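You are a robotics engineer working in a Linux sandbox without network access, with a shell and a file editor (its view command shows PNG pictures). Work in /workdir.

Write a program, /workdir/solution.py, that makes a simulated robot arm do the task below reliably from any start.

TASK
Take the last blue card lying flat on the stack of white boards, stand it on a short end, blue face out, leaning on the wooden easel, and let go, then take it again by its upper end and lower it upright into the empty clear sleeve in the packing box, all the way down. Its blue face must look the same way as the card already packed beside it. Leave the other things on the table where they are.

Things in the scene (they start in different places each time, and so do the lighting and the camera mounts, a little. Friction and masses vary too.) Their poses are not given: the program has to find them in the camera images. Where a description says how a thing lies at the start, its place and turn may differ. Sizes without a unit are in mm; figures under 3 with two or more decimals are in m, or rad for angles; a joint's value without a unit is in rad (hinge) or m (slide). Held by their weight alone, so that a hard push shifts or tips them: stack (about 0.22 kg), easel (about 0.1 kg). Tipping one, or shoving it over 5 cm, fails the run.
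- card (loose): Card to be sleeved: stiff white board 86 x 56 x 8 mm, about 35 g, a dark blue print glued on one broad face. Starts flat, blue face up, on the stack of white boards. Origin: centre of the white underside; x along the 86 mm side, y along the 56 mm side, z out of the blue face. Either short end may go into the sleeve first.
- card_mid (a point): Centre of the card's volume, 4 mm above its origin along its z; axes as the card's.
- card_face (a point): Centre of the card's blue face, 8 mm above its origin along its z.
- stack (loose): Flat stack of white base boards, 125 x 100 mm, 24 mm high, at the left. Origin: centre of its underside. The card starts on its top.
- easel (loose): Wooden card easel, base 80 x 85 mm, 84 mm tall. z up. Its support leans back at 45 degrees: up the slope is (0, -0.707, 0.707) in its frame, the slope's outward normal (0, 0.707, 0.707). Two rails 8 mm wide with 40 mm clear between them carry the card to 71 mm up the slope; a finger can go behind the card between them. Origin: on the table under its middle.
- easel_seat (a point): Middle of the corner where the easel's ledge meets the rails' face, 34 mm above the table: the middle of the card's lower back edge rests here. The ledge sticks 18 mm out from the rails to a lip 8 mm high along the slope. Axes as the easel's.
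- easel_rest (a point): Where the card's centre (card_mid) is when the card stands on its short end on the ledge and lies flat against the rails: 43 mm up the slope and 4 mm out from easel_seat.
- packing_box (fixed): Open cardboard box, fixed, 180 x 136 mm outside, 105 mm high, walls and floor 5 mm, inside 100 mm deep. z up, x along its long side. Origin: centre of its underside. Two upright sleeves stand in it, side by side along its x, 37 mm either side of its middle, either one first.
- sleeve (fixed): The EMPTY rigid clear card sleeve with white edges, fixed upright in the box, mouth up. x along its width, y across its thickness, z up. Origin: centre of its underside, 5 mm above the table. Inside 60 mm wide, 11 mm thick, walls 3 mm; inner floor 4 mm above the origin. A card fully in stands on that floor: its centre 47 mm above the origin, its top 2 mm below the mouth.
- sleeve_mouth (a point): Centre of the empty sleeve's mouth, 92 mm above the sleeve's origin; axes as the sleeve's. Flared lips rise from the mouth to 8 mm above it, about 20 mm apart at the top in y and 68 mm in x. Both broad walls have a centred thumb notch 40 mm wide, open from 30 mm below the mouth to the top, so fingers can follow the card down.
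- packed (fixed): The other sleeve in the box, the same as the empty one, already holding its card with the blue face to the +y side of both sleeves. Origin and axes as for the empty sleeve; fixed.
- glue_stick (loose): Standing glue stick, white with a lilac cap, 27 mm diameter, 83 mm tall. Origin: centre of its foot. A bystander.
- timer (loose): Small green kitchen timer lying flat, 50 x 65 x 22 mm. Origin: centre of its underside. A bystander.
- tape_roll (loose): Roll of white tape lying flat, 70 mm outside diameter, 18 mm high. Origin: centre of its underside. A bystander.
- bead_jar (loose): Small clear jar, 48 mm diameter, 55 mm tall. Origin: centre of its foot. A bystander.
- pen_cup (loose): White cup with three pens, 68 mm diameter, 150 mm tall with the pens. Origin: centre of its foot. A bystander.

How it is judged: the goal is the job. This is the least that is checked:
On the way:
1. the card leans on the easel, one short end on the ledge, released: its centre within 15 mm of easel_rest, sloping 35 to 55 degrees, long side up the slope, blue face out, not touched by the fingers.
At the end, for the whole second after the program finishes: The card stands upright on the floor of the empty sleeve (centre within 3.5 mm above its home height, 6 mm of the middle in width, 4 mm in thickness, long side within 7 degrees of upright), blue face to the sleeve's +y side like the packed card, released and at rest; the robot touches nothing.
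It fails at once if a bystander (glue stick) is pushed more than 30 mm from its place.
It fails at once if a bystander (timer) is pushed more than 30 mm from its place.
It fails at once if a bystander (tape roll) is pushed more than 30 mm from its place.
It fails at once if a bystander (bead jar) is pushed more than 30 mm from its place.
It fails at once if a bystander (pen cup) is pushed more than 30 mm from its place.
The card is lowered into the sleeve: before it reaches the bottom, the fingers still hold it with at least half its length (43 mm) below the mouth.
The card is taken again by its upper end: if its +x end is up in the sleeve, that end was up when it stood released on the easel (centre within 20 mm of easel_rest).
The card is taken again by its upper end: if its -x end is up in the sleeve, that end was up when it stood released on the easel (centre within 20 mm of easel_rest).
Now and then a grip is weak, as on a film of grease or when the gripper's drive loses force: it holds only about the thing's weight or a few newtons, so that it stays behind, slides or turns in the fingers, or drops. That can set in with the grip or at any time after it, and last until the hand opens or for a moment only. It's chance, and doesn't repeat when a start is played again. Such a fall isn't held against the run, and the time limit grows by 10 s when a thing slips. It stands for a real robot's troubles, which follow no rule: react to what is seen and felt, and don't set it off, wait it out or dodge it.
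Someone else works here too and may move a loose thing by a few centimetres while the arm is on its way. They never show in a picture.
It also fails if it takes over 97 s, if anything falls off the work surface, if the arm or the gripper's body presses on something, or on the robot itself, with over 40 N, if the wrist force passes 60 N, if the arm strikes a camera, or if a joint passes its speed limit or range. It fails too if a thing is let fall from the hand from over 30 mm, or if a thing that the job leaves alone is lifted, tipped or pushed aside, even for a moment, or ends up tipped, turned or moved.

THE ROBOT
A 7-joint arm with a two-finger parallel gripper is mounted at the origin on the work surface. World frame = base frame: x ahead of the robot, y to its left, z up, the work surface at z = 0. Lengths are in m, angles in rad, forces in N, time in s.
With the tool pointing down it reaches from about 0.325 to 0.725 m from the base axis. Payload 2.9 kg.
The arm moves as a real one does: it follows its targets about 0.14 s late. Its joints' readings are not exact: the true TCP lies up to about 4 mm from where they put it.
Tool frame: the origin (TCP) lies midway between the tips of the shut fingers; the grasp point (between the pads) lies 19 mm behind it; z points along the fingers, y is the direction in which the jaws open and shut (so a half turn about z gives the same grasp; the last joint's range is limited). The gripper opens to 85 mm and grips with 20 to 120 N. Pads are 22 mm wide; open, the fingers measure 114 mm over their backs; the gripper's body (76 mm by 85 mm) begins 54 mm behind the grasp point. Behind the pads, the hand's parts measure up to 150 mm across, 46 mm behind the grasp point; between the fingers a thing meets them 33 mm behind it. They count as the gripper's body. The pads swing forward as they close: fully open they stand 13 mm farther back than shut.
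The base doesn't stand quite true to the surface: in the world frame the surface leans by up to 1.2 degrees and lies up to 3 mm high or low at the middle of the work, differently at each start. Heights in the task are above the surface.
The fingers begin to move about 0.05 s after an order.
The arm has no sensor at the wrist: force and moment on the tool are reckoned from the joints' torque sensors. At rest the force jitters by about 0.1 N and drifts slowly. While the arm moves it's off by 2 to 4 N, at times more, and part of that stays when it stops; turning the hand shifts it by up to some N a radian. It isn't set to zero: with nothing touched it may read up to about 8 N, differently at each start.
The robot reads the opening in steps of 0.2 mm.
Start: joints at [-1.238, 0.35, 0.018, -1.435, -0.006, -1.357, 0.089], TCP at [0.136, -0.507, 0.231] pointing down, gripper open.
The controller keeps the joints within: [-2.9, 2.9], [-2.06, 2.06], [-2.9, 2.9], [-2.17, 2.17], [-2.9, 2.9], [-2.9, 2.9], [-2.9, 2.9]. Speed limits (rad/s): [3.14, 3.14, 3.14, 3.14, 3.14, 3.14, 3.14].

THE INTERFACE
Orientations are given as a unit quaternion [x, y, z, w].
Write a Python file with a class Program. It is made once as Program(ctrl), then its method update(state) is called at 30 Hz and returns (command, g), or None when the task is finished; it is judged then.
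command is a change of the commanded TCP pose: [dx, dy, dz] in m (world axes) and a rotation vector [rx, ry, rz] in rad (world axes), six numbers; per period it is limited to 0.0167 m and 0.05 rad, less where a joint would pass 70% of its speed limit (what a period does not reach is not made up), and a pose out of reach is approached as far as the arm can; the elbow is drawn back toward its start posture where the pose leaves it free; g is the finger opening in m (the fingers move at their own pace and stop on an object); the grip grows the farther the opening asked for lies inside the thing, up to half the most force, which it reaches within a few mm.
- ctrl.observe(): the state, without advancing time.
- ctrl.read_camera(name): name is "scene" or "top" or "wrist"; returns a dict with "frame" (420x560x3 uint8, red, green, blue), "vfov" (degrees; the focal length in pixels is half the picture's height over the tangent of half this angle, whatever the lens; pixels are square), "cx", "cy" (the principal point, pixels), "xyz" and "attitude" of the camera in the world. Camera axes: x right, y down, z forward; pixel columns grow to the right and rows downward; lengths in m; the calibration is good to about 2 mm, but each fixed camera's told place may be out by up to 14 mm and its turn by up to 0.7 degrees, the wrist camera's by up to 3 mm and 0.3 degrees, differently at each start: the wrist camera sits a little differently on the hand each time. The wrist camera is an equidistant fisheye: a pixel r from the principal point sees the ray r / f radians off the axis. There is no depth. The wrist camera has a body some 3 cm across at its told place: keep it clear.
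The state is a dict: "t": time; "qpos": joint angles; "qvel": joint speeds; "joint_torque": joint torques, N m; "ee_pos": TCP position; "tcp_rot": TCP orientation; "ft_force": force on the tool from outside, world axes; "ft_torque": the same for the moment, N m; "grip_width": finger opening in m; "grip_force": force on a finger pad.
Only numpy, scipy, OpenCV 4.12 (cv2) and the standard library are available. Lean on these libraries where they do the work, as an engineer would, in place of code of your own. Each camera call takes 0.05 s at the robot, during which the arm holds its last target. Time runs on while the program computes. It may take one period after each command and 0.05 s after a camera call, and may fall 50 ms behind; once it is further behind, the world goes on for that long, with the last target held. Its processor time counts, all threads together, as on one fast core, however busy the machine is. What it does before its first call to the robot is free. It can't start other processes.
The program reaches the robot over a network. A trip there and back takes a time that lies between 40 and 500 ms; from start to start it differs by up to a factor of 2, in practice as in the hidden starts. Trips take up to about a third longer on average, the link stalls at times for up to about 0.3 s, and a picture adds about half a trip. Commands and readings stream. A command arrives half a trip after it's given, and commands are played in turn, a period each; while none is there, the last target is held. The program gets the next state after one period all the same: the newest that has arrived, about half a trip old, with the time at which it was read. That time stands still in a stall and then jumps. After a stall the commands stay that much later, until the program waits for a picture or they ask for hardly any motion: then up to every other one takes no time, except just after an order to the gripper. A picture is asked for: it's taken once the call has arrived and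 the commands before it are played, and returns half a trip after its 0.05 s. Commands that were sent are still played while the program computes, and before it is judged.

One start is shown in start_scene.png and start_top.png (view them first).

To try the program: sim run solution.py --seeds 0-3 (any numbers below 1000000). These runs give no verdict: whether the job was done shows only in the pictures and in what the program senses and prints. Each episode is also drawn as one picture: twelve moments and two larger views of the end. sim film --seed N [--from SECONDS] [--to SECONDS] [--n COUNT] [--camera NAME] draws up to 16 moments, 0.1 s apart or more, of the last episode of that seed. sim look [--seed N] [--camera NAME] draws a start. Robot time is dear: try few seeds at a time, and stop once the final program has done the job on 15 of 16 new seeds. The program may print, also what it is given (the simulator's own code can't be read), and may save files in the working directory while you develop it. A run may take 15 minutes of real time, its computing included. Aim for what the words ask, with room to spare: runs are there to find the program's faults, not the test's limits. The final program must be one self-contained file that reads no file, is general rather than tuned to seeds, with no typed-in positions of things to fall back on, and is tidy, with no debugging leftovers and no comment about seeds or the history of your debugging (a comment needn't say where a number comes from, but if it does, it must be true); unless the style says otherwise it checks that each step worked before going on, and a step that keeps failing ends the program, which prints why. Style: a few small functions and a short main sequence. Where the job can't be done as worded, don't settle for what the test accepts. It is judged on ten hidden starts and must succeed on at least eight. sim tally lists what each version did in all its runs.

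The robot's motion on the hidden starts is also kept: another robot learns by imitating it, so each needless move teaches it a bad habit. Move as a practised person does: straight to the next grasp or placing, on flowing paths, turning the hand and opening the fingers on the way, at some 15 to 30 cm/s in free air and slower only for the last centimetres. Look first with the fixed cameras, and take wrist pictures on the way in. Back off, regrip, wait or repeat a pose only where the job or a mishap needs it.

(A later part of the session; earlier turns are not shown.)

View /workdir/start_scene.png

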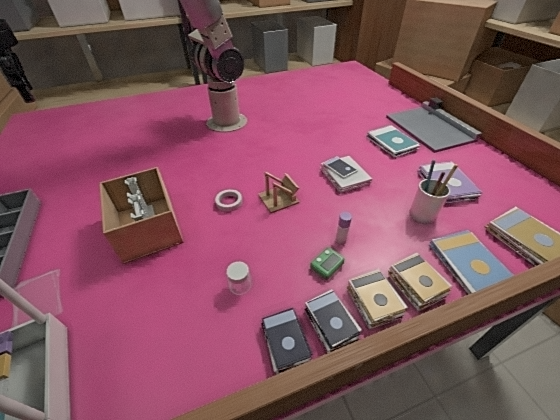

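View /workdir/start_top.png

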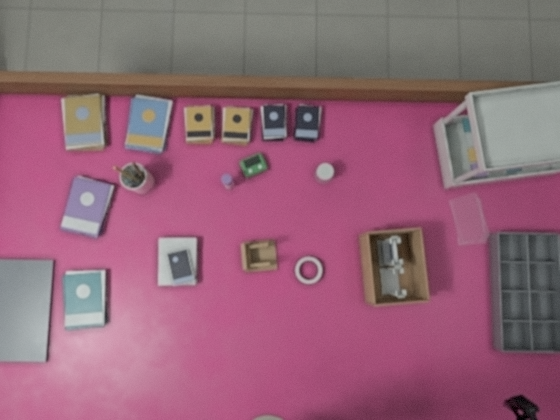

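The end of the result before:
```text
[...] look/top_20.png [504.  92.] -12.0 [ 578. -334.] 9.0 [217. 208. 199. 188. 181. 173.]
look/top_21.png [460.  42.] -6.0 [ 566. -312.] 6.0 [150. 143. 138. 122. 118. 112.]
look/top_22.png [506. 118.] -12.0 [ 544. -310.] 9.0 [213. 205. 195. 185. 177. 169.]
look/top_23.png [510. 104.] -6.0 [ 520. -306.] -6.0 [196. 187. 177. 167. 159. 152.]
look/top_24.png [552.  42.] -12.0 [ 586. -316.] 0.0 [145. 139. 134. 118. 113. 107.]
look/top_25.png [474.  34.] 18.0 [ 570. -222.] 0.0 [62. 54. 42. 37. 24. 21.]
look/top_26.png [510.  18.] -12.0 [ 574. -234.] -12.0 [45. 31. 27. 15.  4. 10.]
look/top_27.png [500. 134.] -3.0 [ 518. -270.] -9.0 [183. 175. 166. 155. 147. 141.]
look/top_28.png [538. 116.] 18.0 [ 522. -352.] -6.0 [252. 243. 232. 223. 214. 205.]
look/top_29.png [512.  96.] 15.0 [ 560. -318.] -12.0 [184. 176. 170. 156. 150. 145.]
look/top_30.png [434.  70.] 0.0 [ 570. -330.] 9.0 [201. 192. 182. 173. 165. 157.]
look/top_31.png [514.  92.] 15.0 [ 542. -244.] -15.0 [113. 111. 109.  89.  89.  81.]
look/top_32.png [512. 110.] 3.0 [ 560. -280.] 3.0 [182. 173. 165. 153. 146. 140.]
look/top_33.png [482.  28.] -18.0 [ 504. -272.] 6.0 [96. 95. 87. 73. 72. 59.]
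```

```bash
cd /workdir && sim run solution.py --seeds 104-107
```

```text
seed 104: ran (28.37 s, 0.36 s of it while the program computed)
  peaks (forces smoothed over 0.04 s; joint_speed as a share of its limit): {'wrist_N': 14.4, 'joint_speed': 0.32}
  printed:
    The card is in the sleeve.
seed 105: ran (29.12 s, 0.36 s of it while the program computed)
  peaks (forces smoothed over 0.04 s; joint_speed as a share of its limit): {'wrist_N': 7.75, 'joint_speed': 0.35}; upsets: ['easel was moved 29 mm at 4.2 s']
  printed:
    The card is in the sleeve.
seed 106: ran (26.9 s, 0.37 s of it while the program computed)
  peaks (forces smoothed over 0.04 s; joint_speed as a share of its limit): {'wrist_N': 8.82, 'joint_speed': 0.34}
  printed:
    The card is in the sleeve.
seed 107: ran (26.88 s, 0.36 s of it while the program computed)
  peaks (forces smoothed over 0.04 s; joint_speed as a share of its limit): {'wrist_N': 15.45, 'joint_speed': 0.29}
  printed:
    The card is in the sleeve.
seed 104 drawn, picture: /workdir/pics/film_30_104.png
seed 105 drawn, picture: /workdir/pics/film_30_105.png
seed 106 drawn, picture: /workdir/pics/film_30_106.png
seed 107 drawn, picture: /workdir/pics/film_30_107.png
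4 run
```

View /workdir/pics/film_30_104.png

View /workdir/pics/film_30_105.png

View /workdir/pics/film_30_106.png

View /workdir/pics/film_30_107.png

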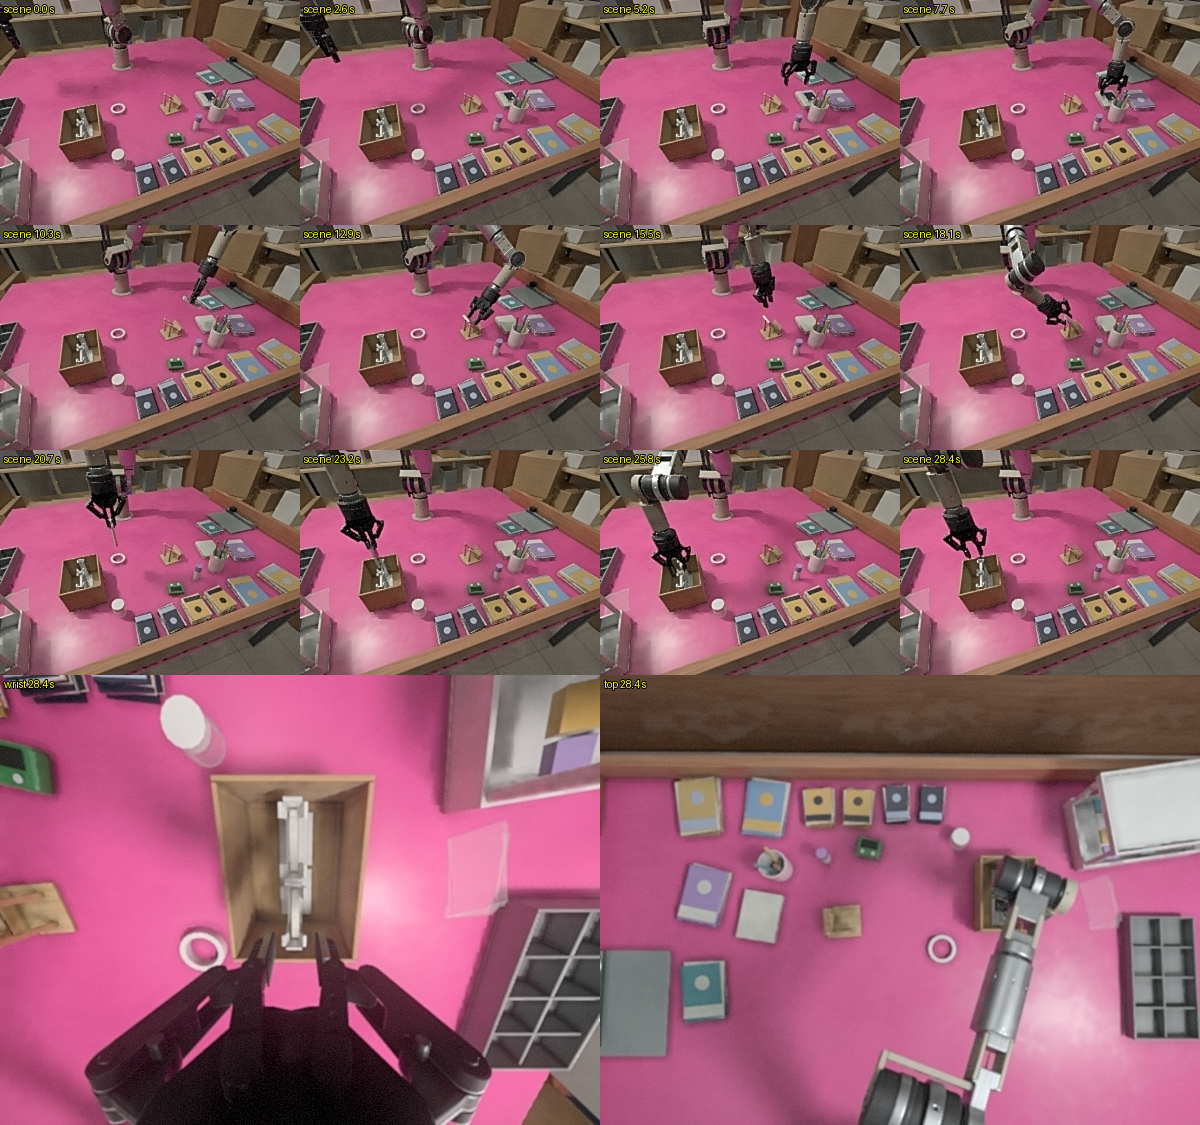

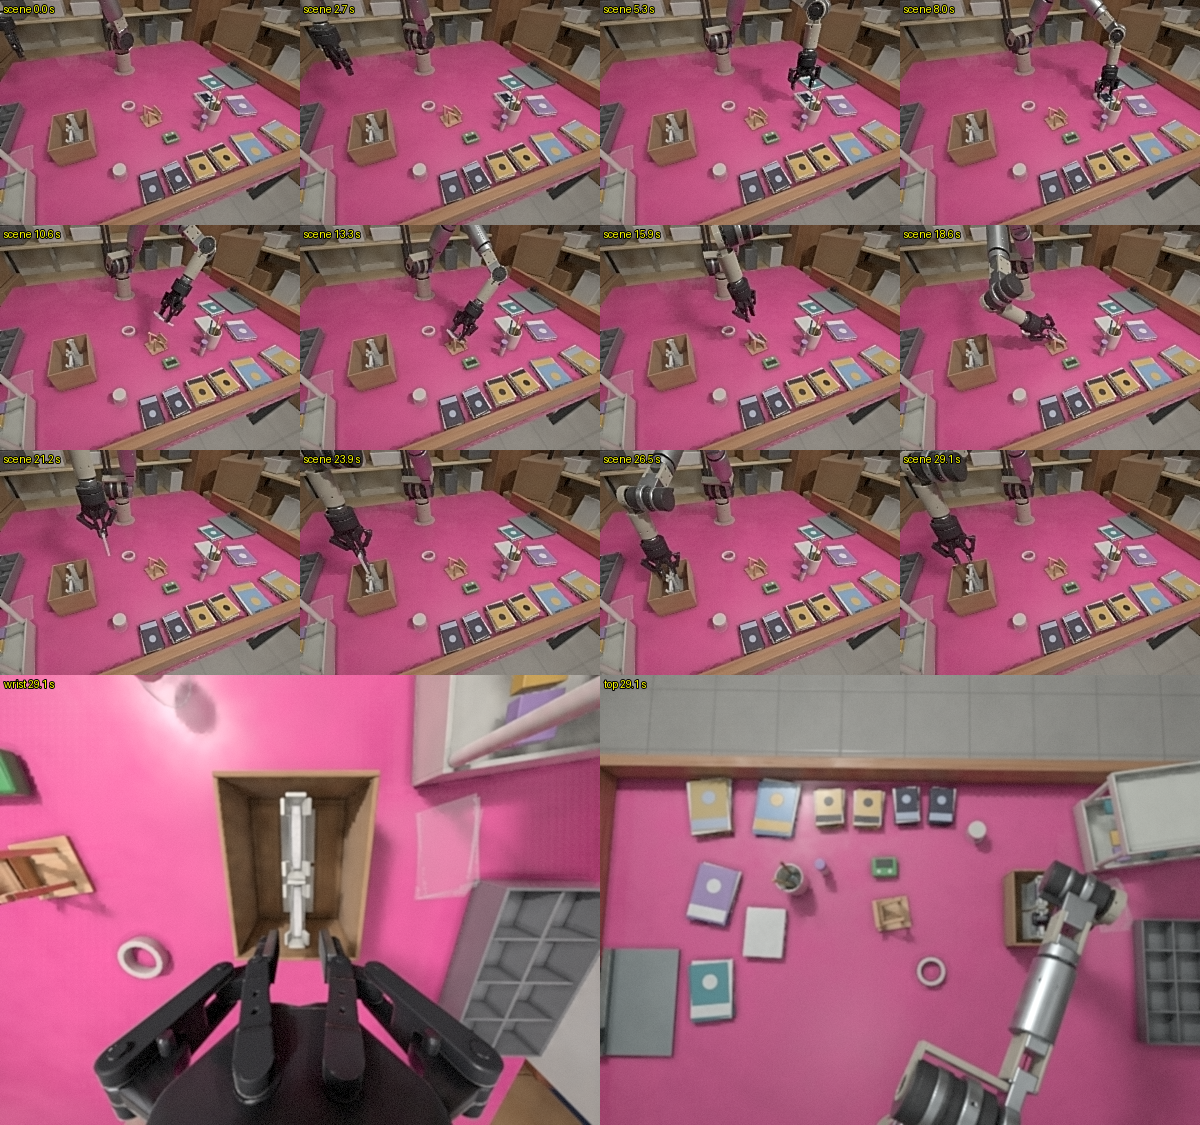

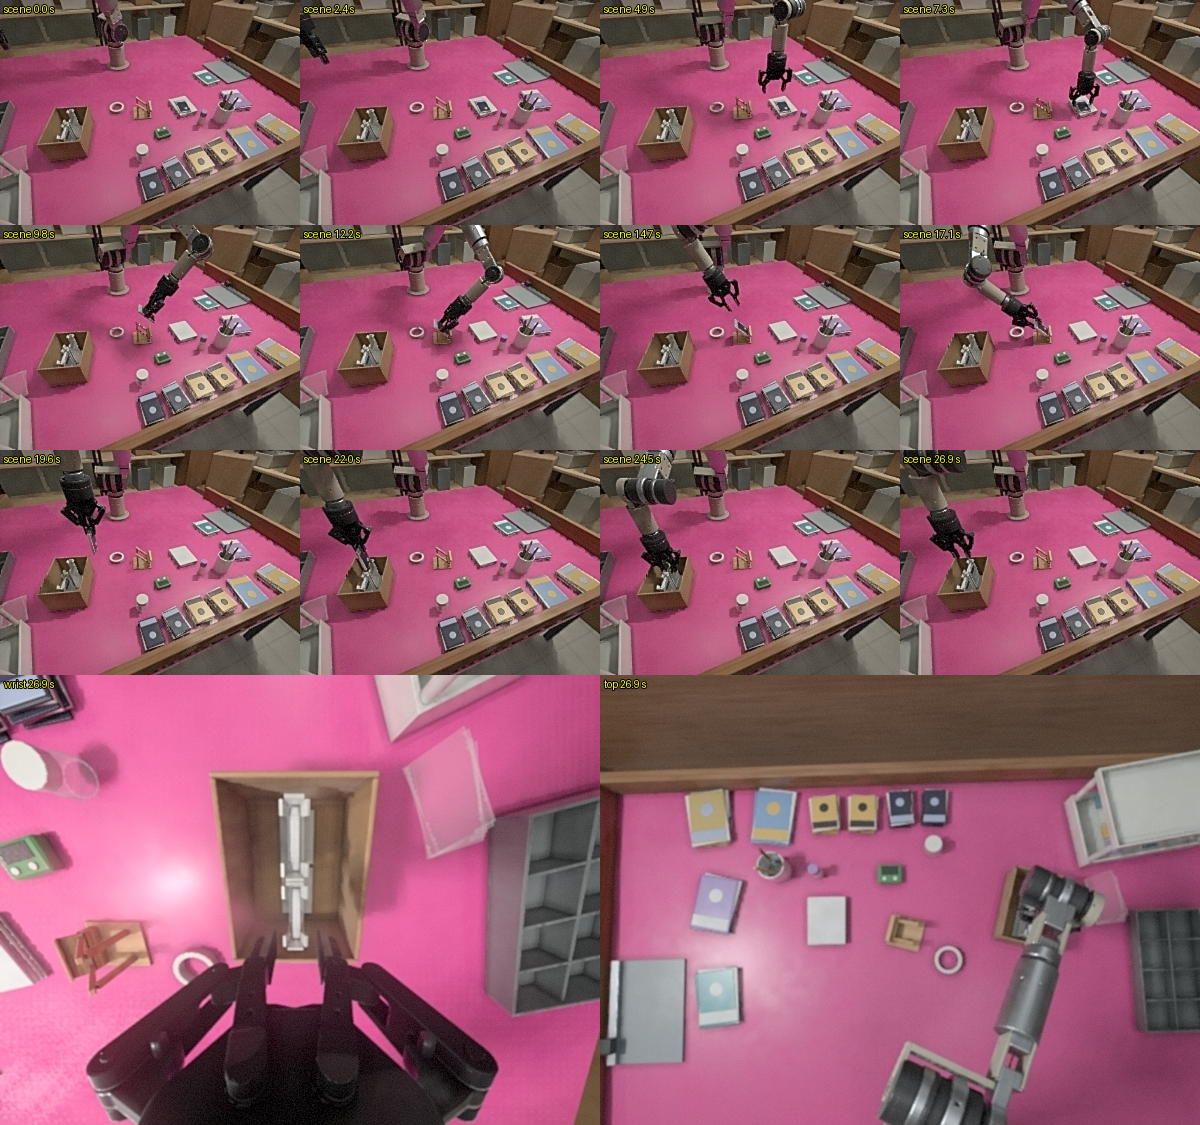

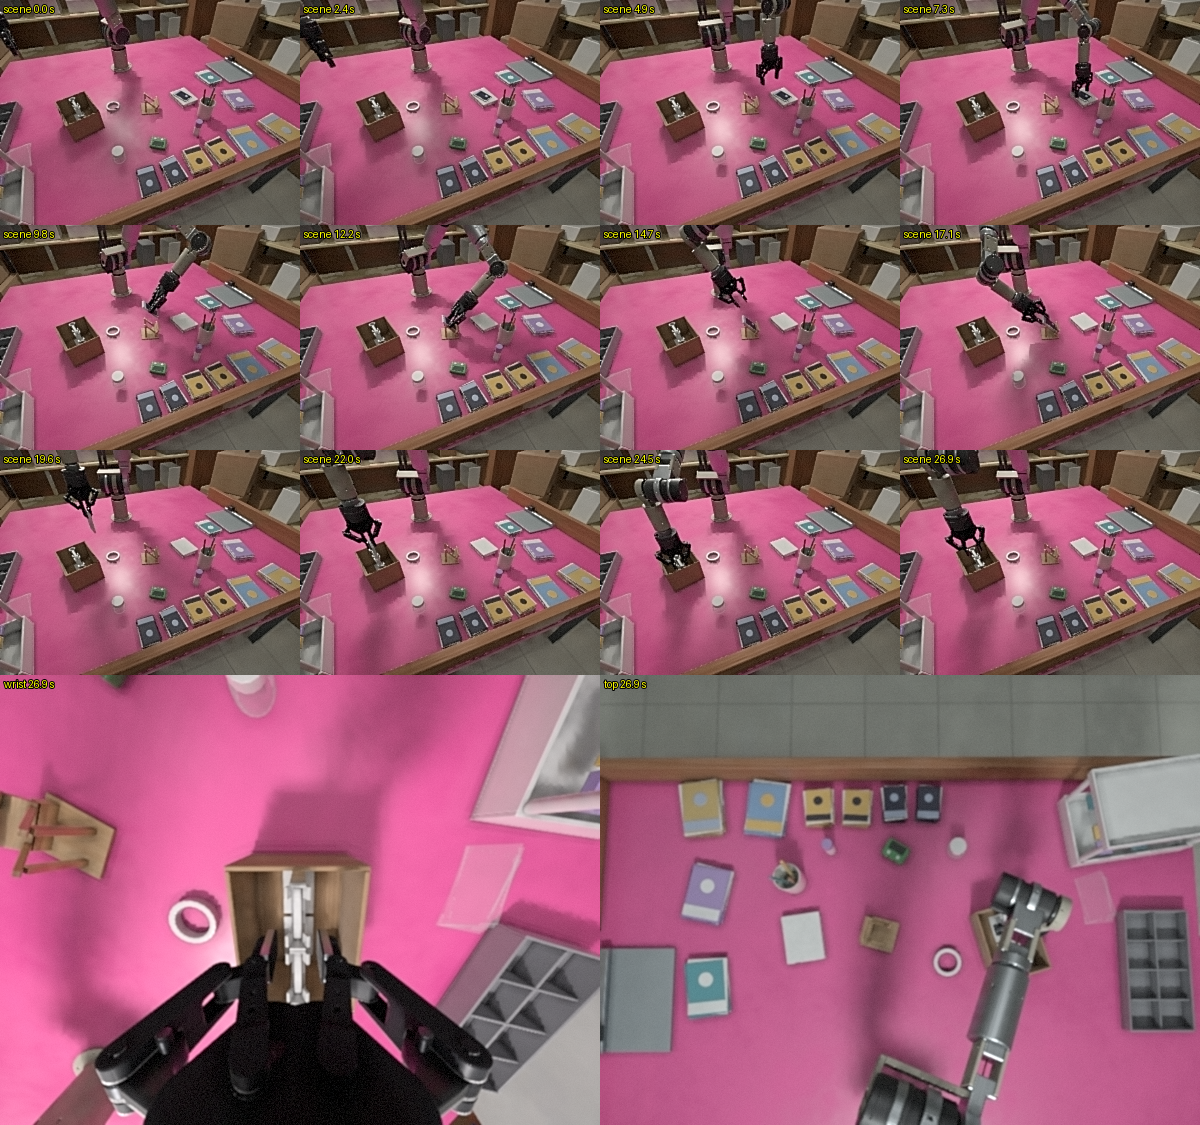

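```bash
cd /workdir && sim run solution.py --seeds 108-111
```

```text
seed 108: ran (27.29 s, 0.34 s of it while the program computed)
  peaks (forces smoothed over 0.04 s; joint_speed as a share of its limit): {'wrist_N': 6.11, 'joint_speed': 0.28}; upsets: ['easel was moved 27 mm at 3.6 s']
  printed:
    The card is in the sleeve.
seed 109: ran (28.75 s, 0.28 s of it while the program computed)
  peaks (forces smoothed over 0.04 s; joint_speed as a share of its limit): {'wrist_N': 8.07, 'joint_speed': 0.3}
  printed:
    The card is in the sleeve.
seed 110: ran (27.92 s, 0.33 s of it while the program computed)
  peaks (forces smoothed over 0.04 s; joint_speed as a share of its limit): {'wrist_N': 11.48, 'joint_speed': 0.27}
  printed:
    The card is in the sleeve.
seed 111: ran (28.41 s, 0.34 s of it while the program computed)
  peaks (forces smoothed over 0.04 s; joint_speed as a share of its limit): {'wrist_N': 12.24, 'joint_speed': 0.28}
  printed:
    The card is in the sleeve.
seed 108 drawn, picture: /workdir/pics/film_34_108.png
seed 109 drawn, picture: /workdir/pics/film_34_109.png
seed 110 drawn, picture: /workdir/pics/film_34_110.png
seed 111 drawn, picture: /workdir/pics/film_34_111.png
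4 run
```

View /workdir/pics/film_34_108.png

View /workdir/pics/film_34_109.png

View /workdir/pics/film_34_110.png

View /workdir/pics/film_34_111.png

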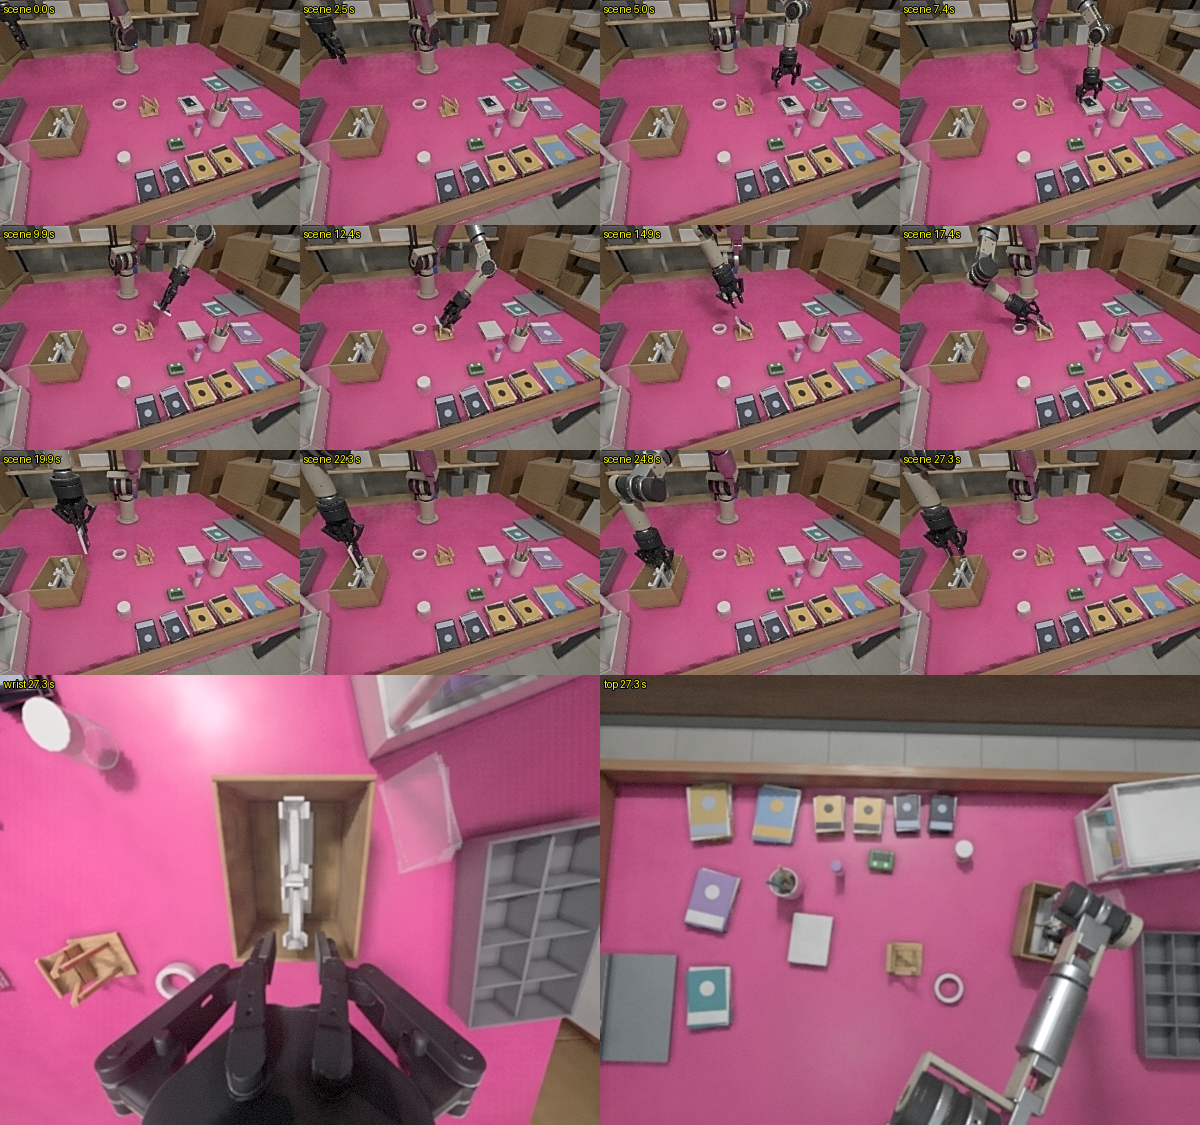

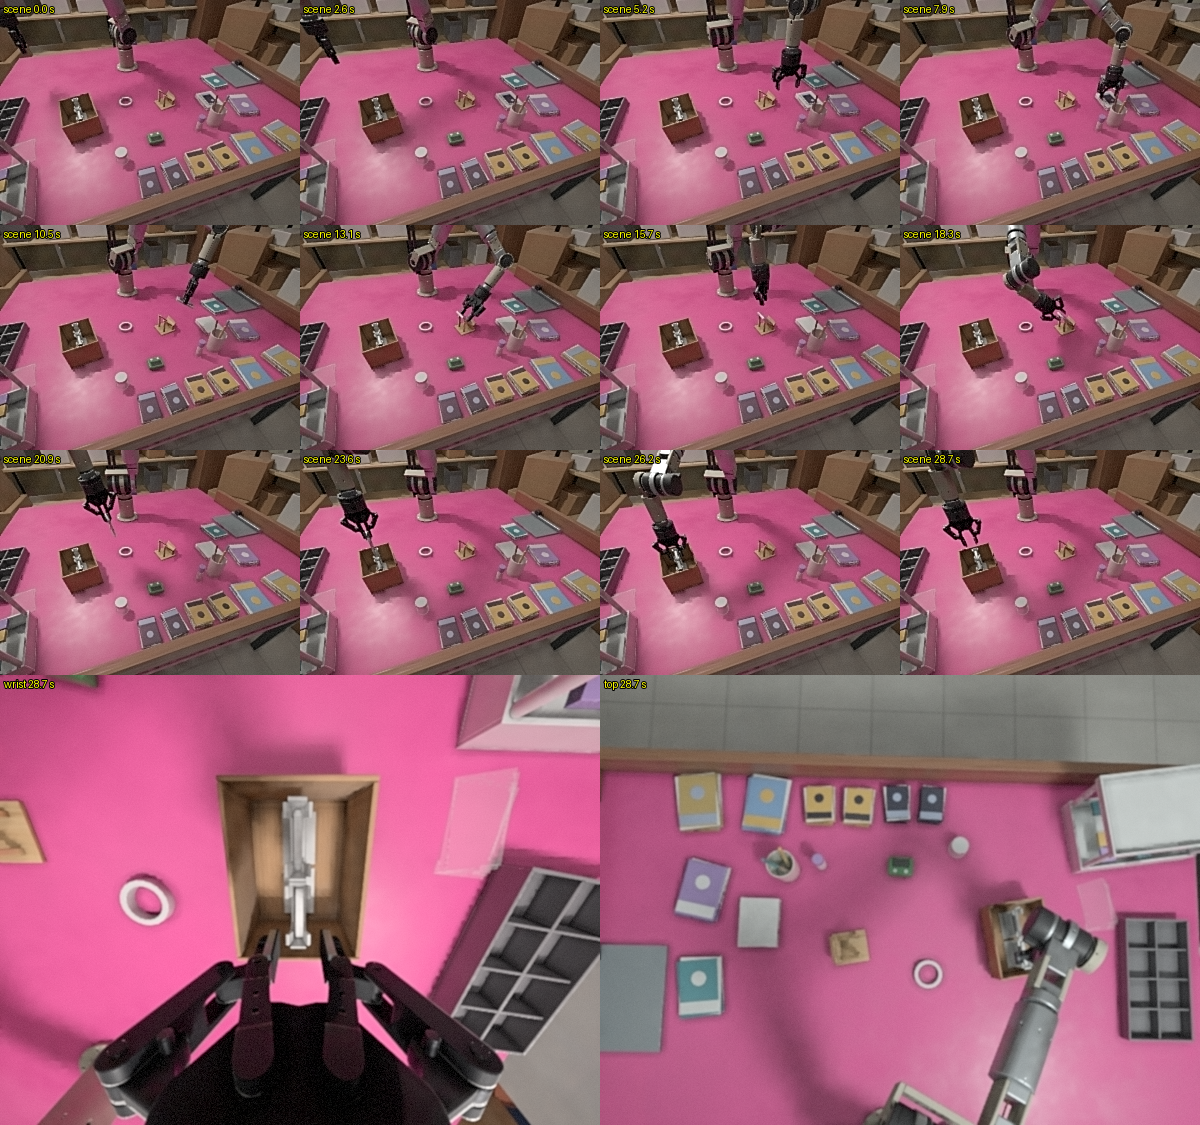

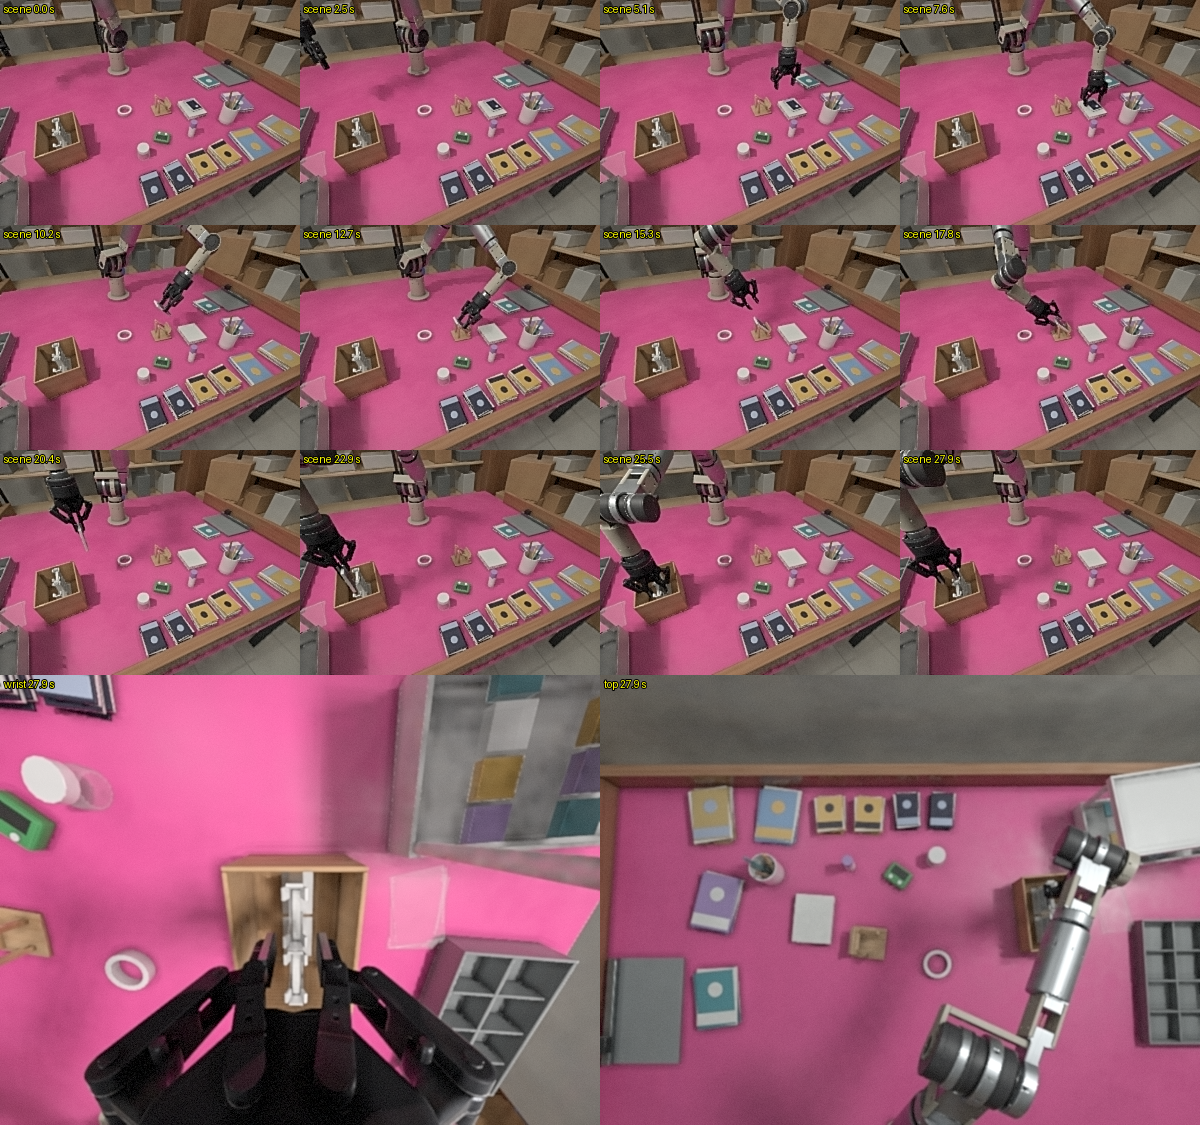

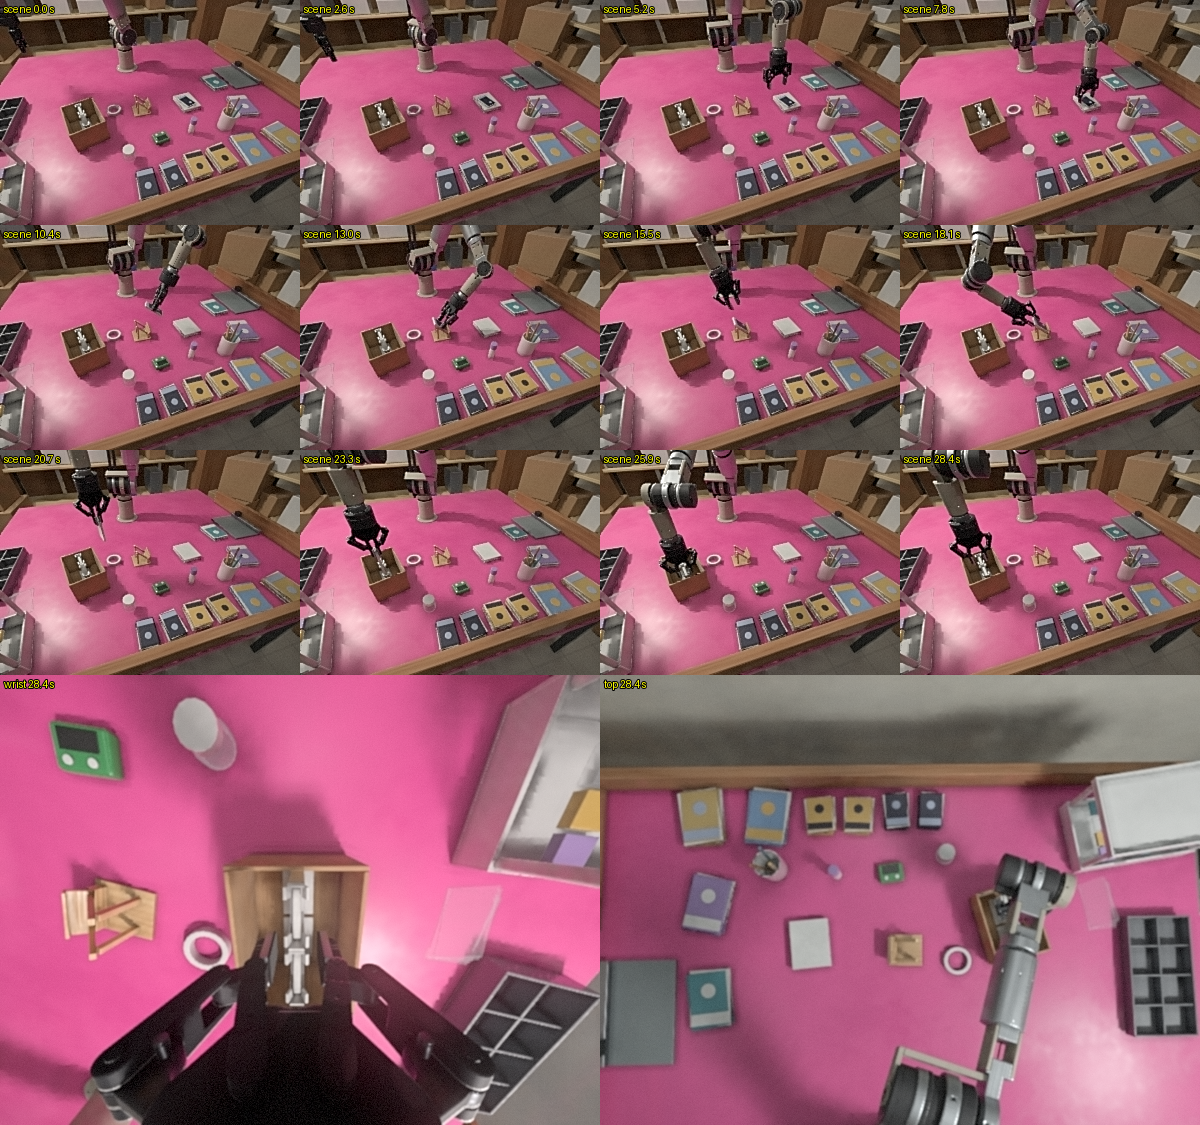

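```bash
cd /workdir && sim run solution.py --seeds 112-115
```

```text
seed 112: ran (28.02 s, 0.34 s of it while the program computed)
  peaks (forces smoothed over 0.04 s; joint_speed as a share of its limit): {'wrist_N': 6.04, 'joint_speed': 0.34}
  printed:
    The card is in the sleeve.
seed 113: ran (30.52 s, 0.33 s of it while the program computed)
  peaks (forces smoothed over 0.04 s; joint_speed as a share of its limit): {'wrist_N': 8.26, 'joint_speed': 0.29}
  printed:
    The card is in the sleeve.
seed 114: ran (28.83 s, 0.34 s of it while the program computed)
  peaks (forces smoothed over 0.04 s; joint_speed as a share of its limit): {'wrist_N': 7.05, 'joint_speed': 0.3}
  printed:
    The card is in the sleeve.
seed 115: ran (30.97 s, 0.36 s of it while the program computed)
  peaks (forces smoothed over 0.04 s; joint_speed as a share of its limit): {'wrist_N': 7.86, 'joint_speed': 0.29}
  printed:
    The card is in the sleeve.
seed 112 drawn, picture: /workdir/pics/film_38_112.png
seed 113 drawn, picture: /workdir/pics/film_38_113.png
seed 114 drawn, picture: /workdir/pics/film_38_114.png
seed 115 drawn, picture: /workdir/pics/film_38_115.png
4 run
```

View /workdir/pics/film_38_112.png

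View /workdir/pics/film_38_113.png

View /workdir/pics/film_38_114.png

View /workdir/pics/film_38_115.png

```bash
cd /workdir && sim tally; grep -nE "open\(|seed|debug|pickle" solution.py; sim film --seed 115 --from 20.5 --to 25 --n 6 --camera wrist
```

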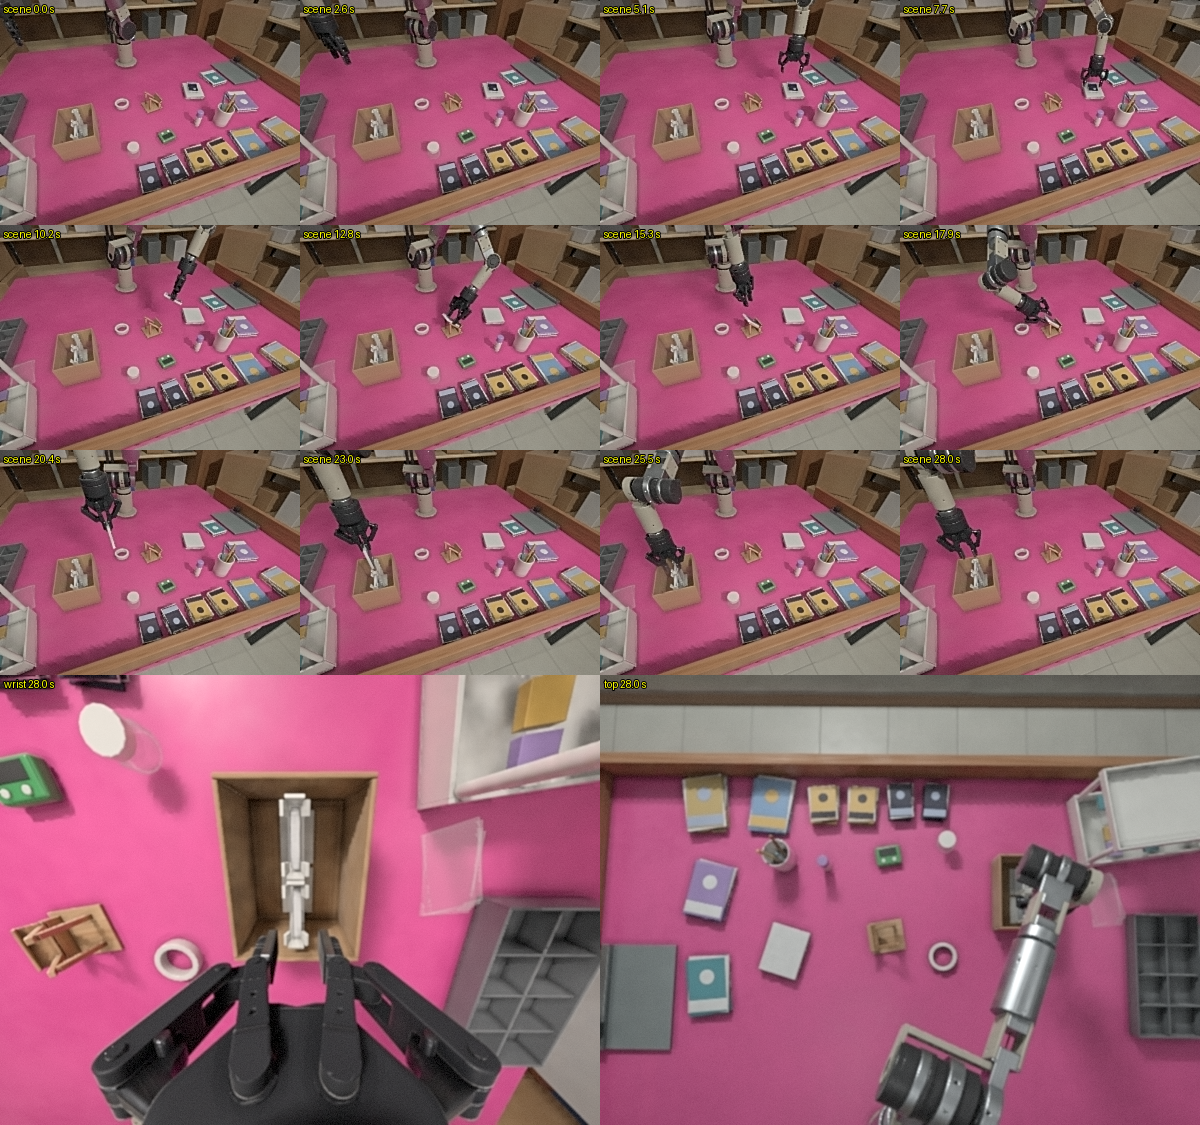

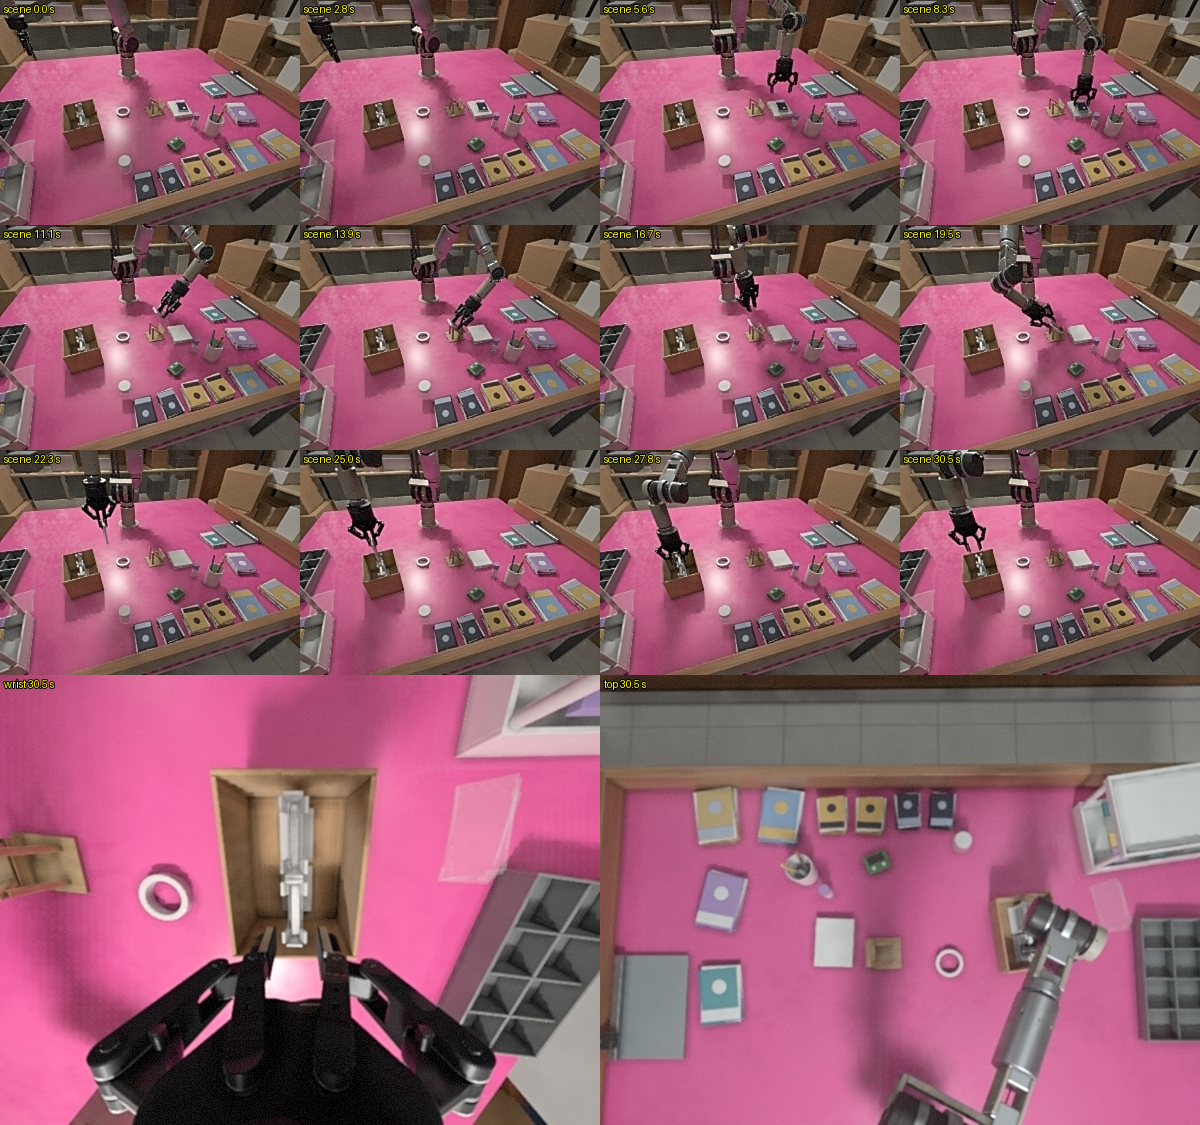

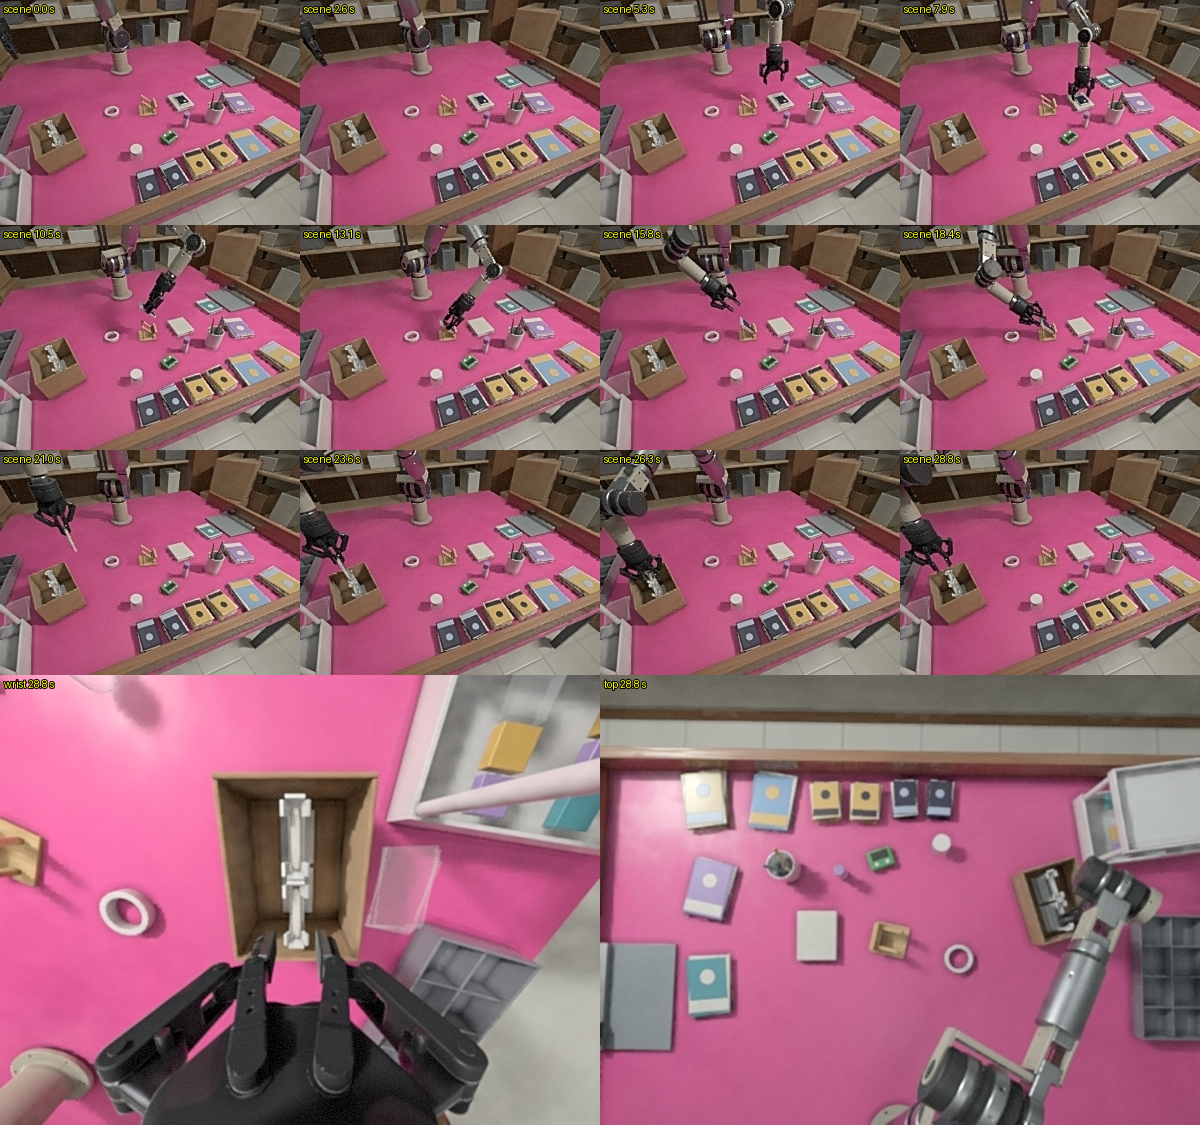

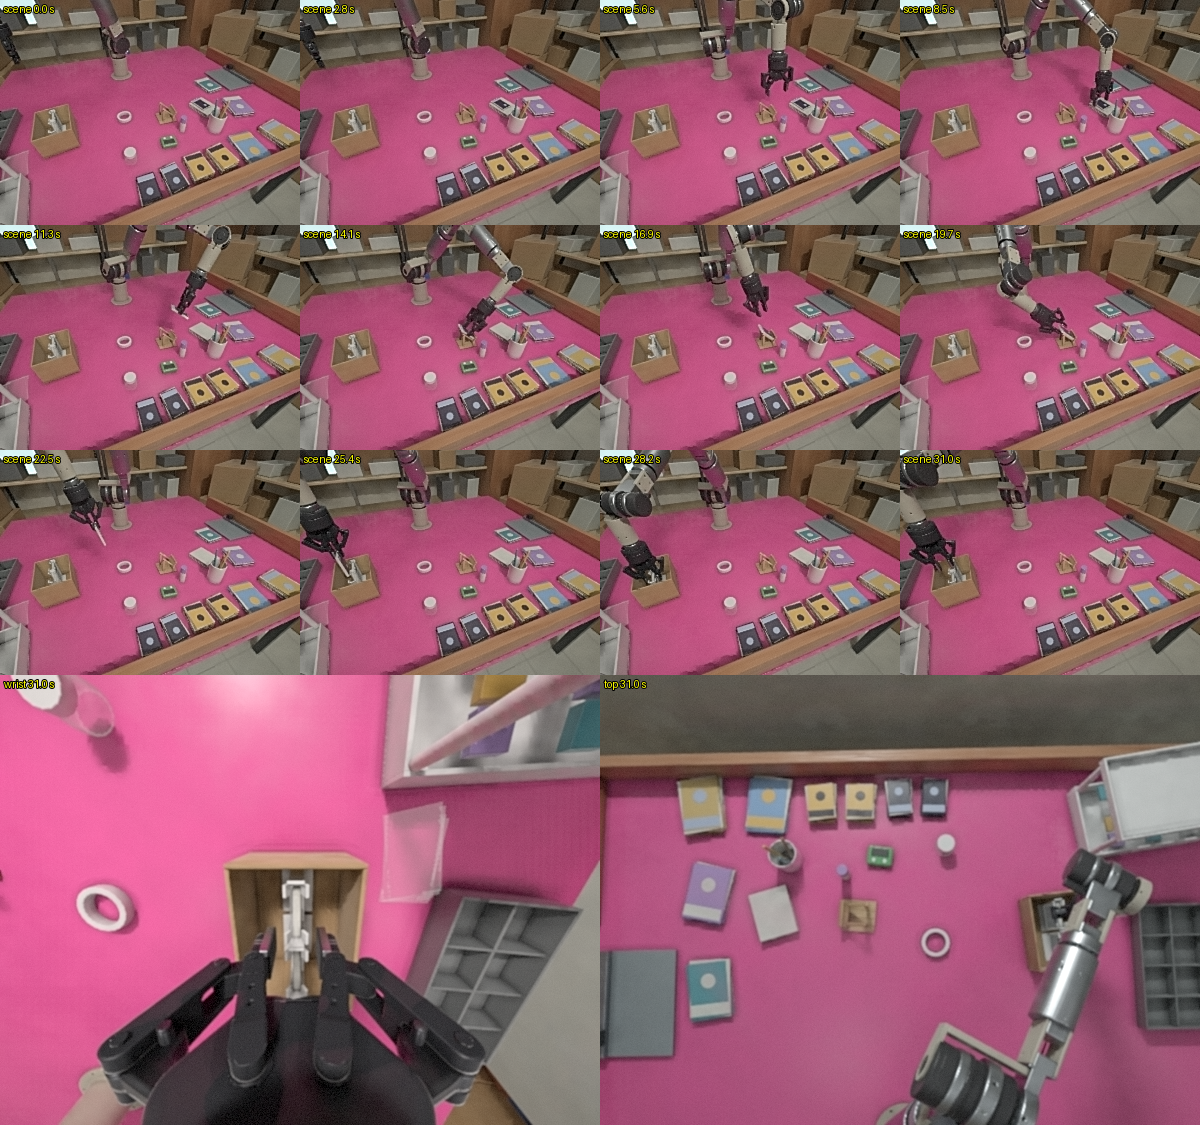

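```text
version 1, dev/ex0.py: 1 runs, on seeds 1; peak wrist force 2 N, highest fall 0 mm, largest shift of a thing to be left alone 0 mm
version 2, dev/ex1.py: 1 runs, on seeds 1; peak wrist force 2 N, highest fall 0 mm, largest shift of a thing to be left alone 0 mm
version 3, dev/rec.py: 1 runs, on seeds 1; peak wrist force 31 N, highest fall 0 mm, largest shift of a thing to be left alone 4 mm
version 4, dev/rec.py: 9 runs, on seeds 2-4,13-18; peak wrist force 61 N, highest fall 1 mm, largest shift of a thing to be left alone 1 mm
version 5, dev/rec.py: 10 runs, on seeds 18-27; peak wrist force 60 N, highest fall 100 mm, largest shift of a thing to be left alone 2 mm
version 6, solution.py as it stands: 16 runs, on seeds 100-115; peak wrist force 19 N, highest fall 1 mm, largest shift of a thing to be left alone 3 mm
picture: /workdir/pics/part_2_115.png
```

View /workdir/pics/part_2_115.png

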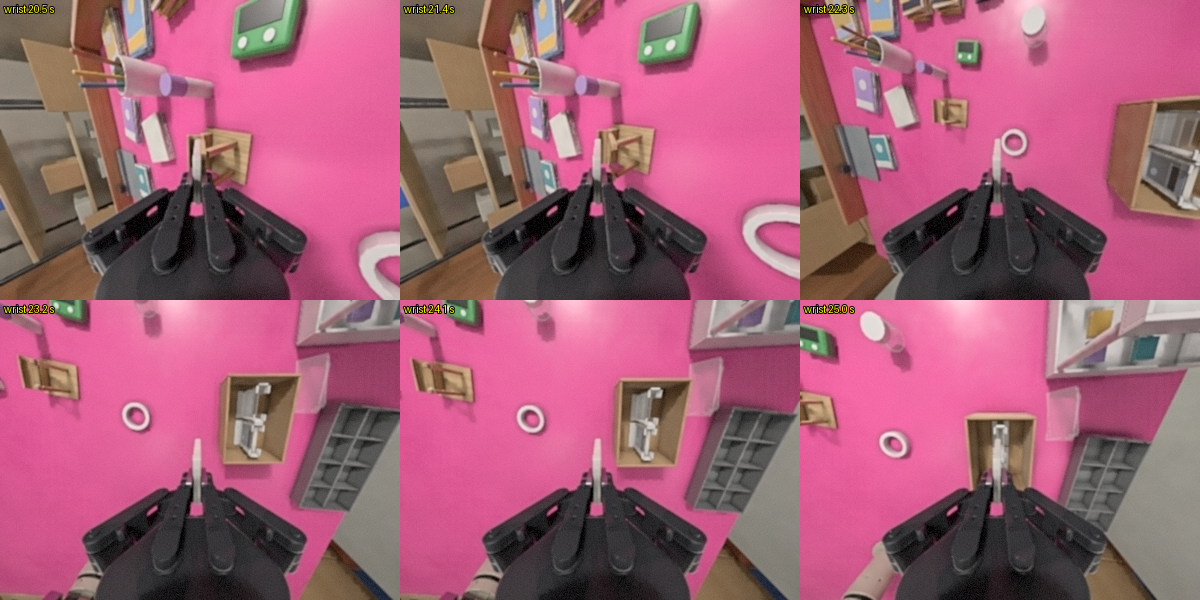

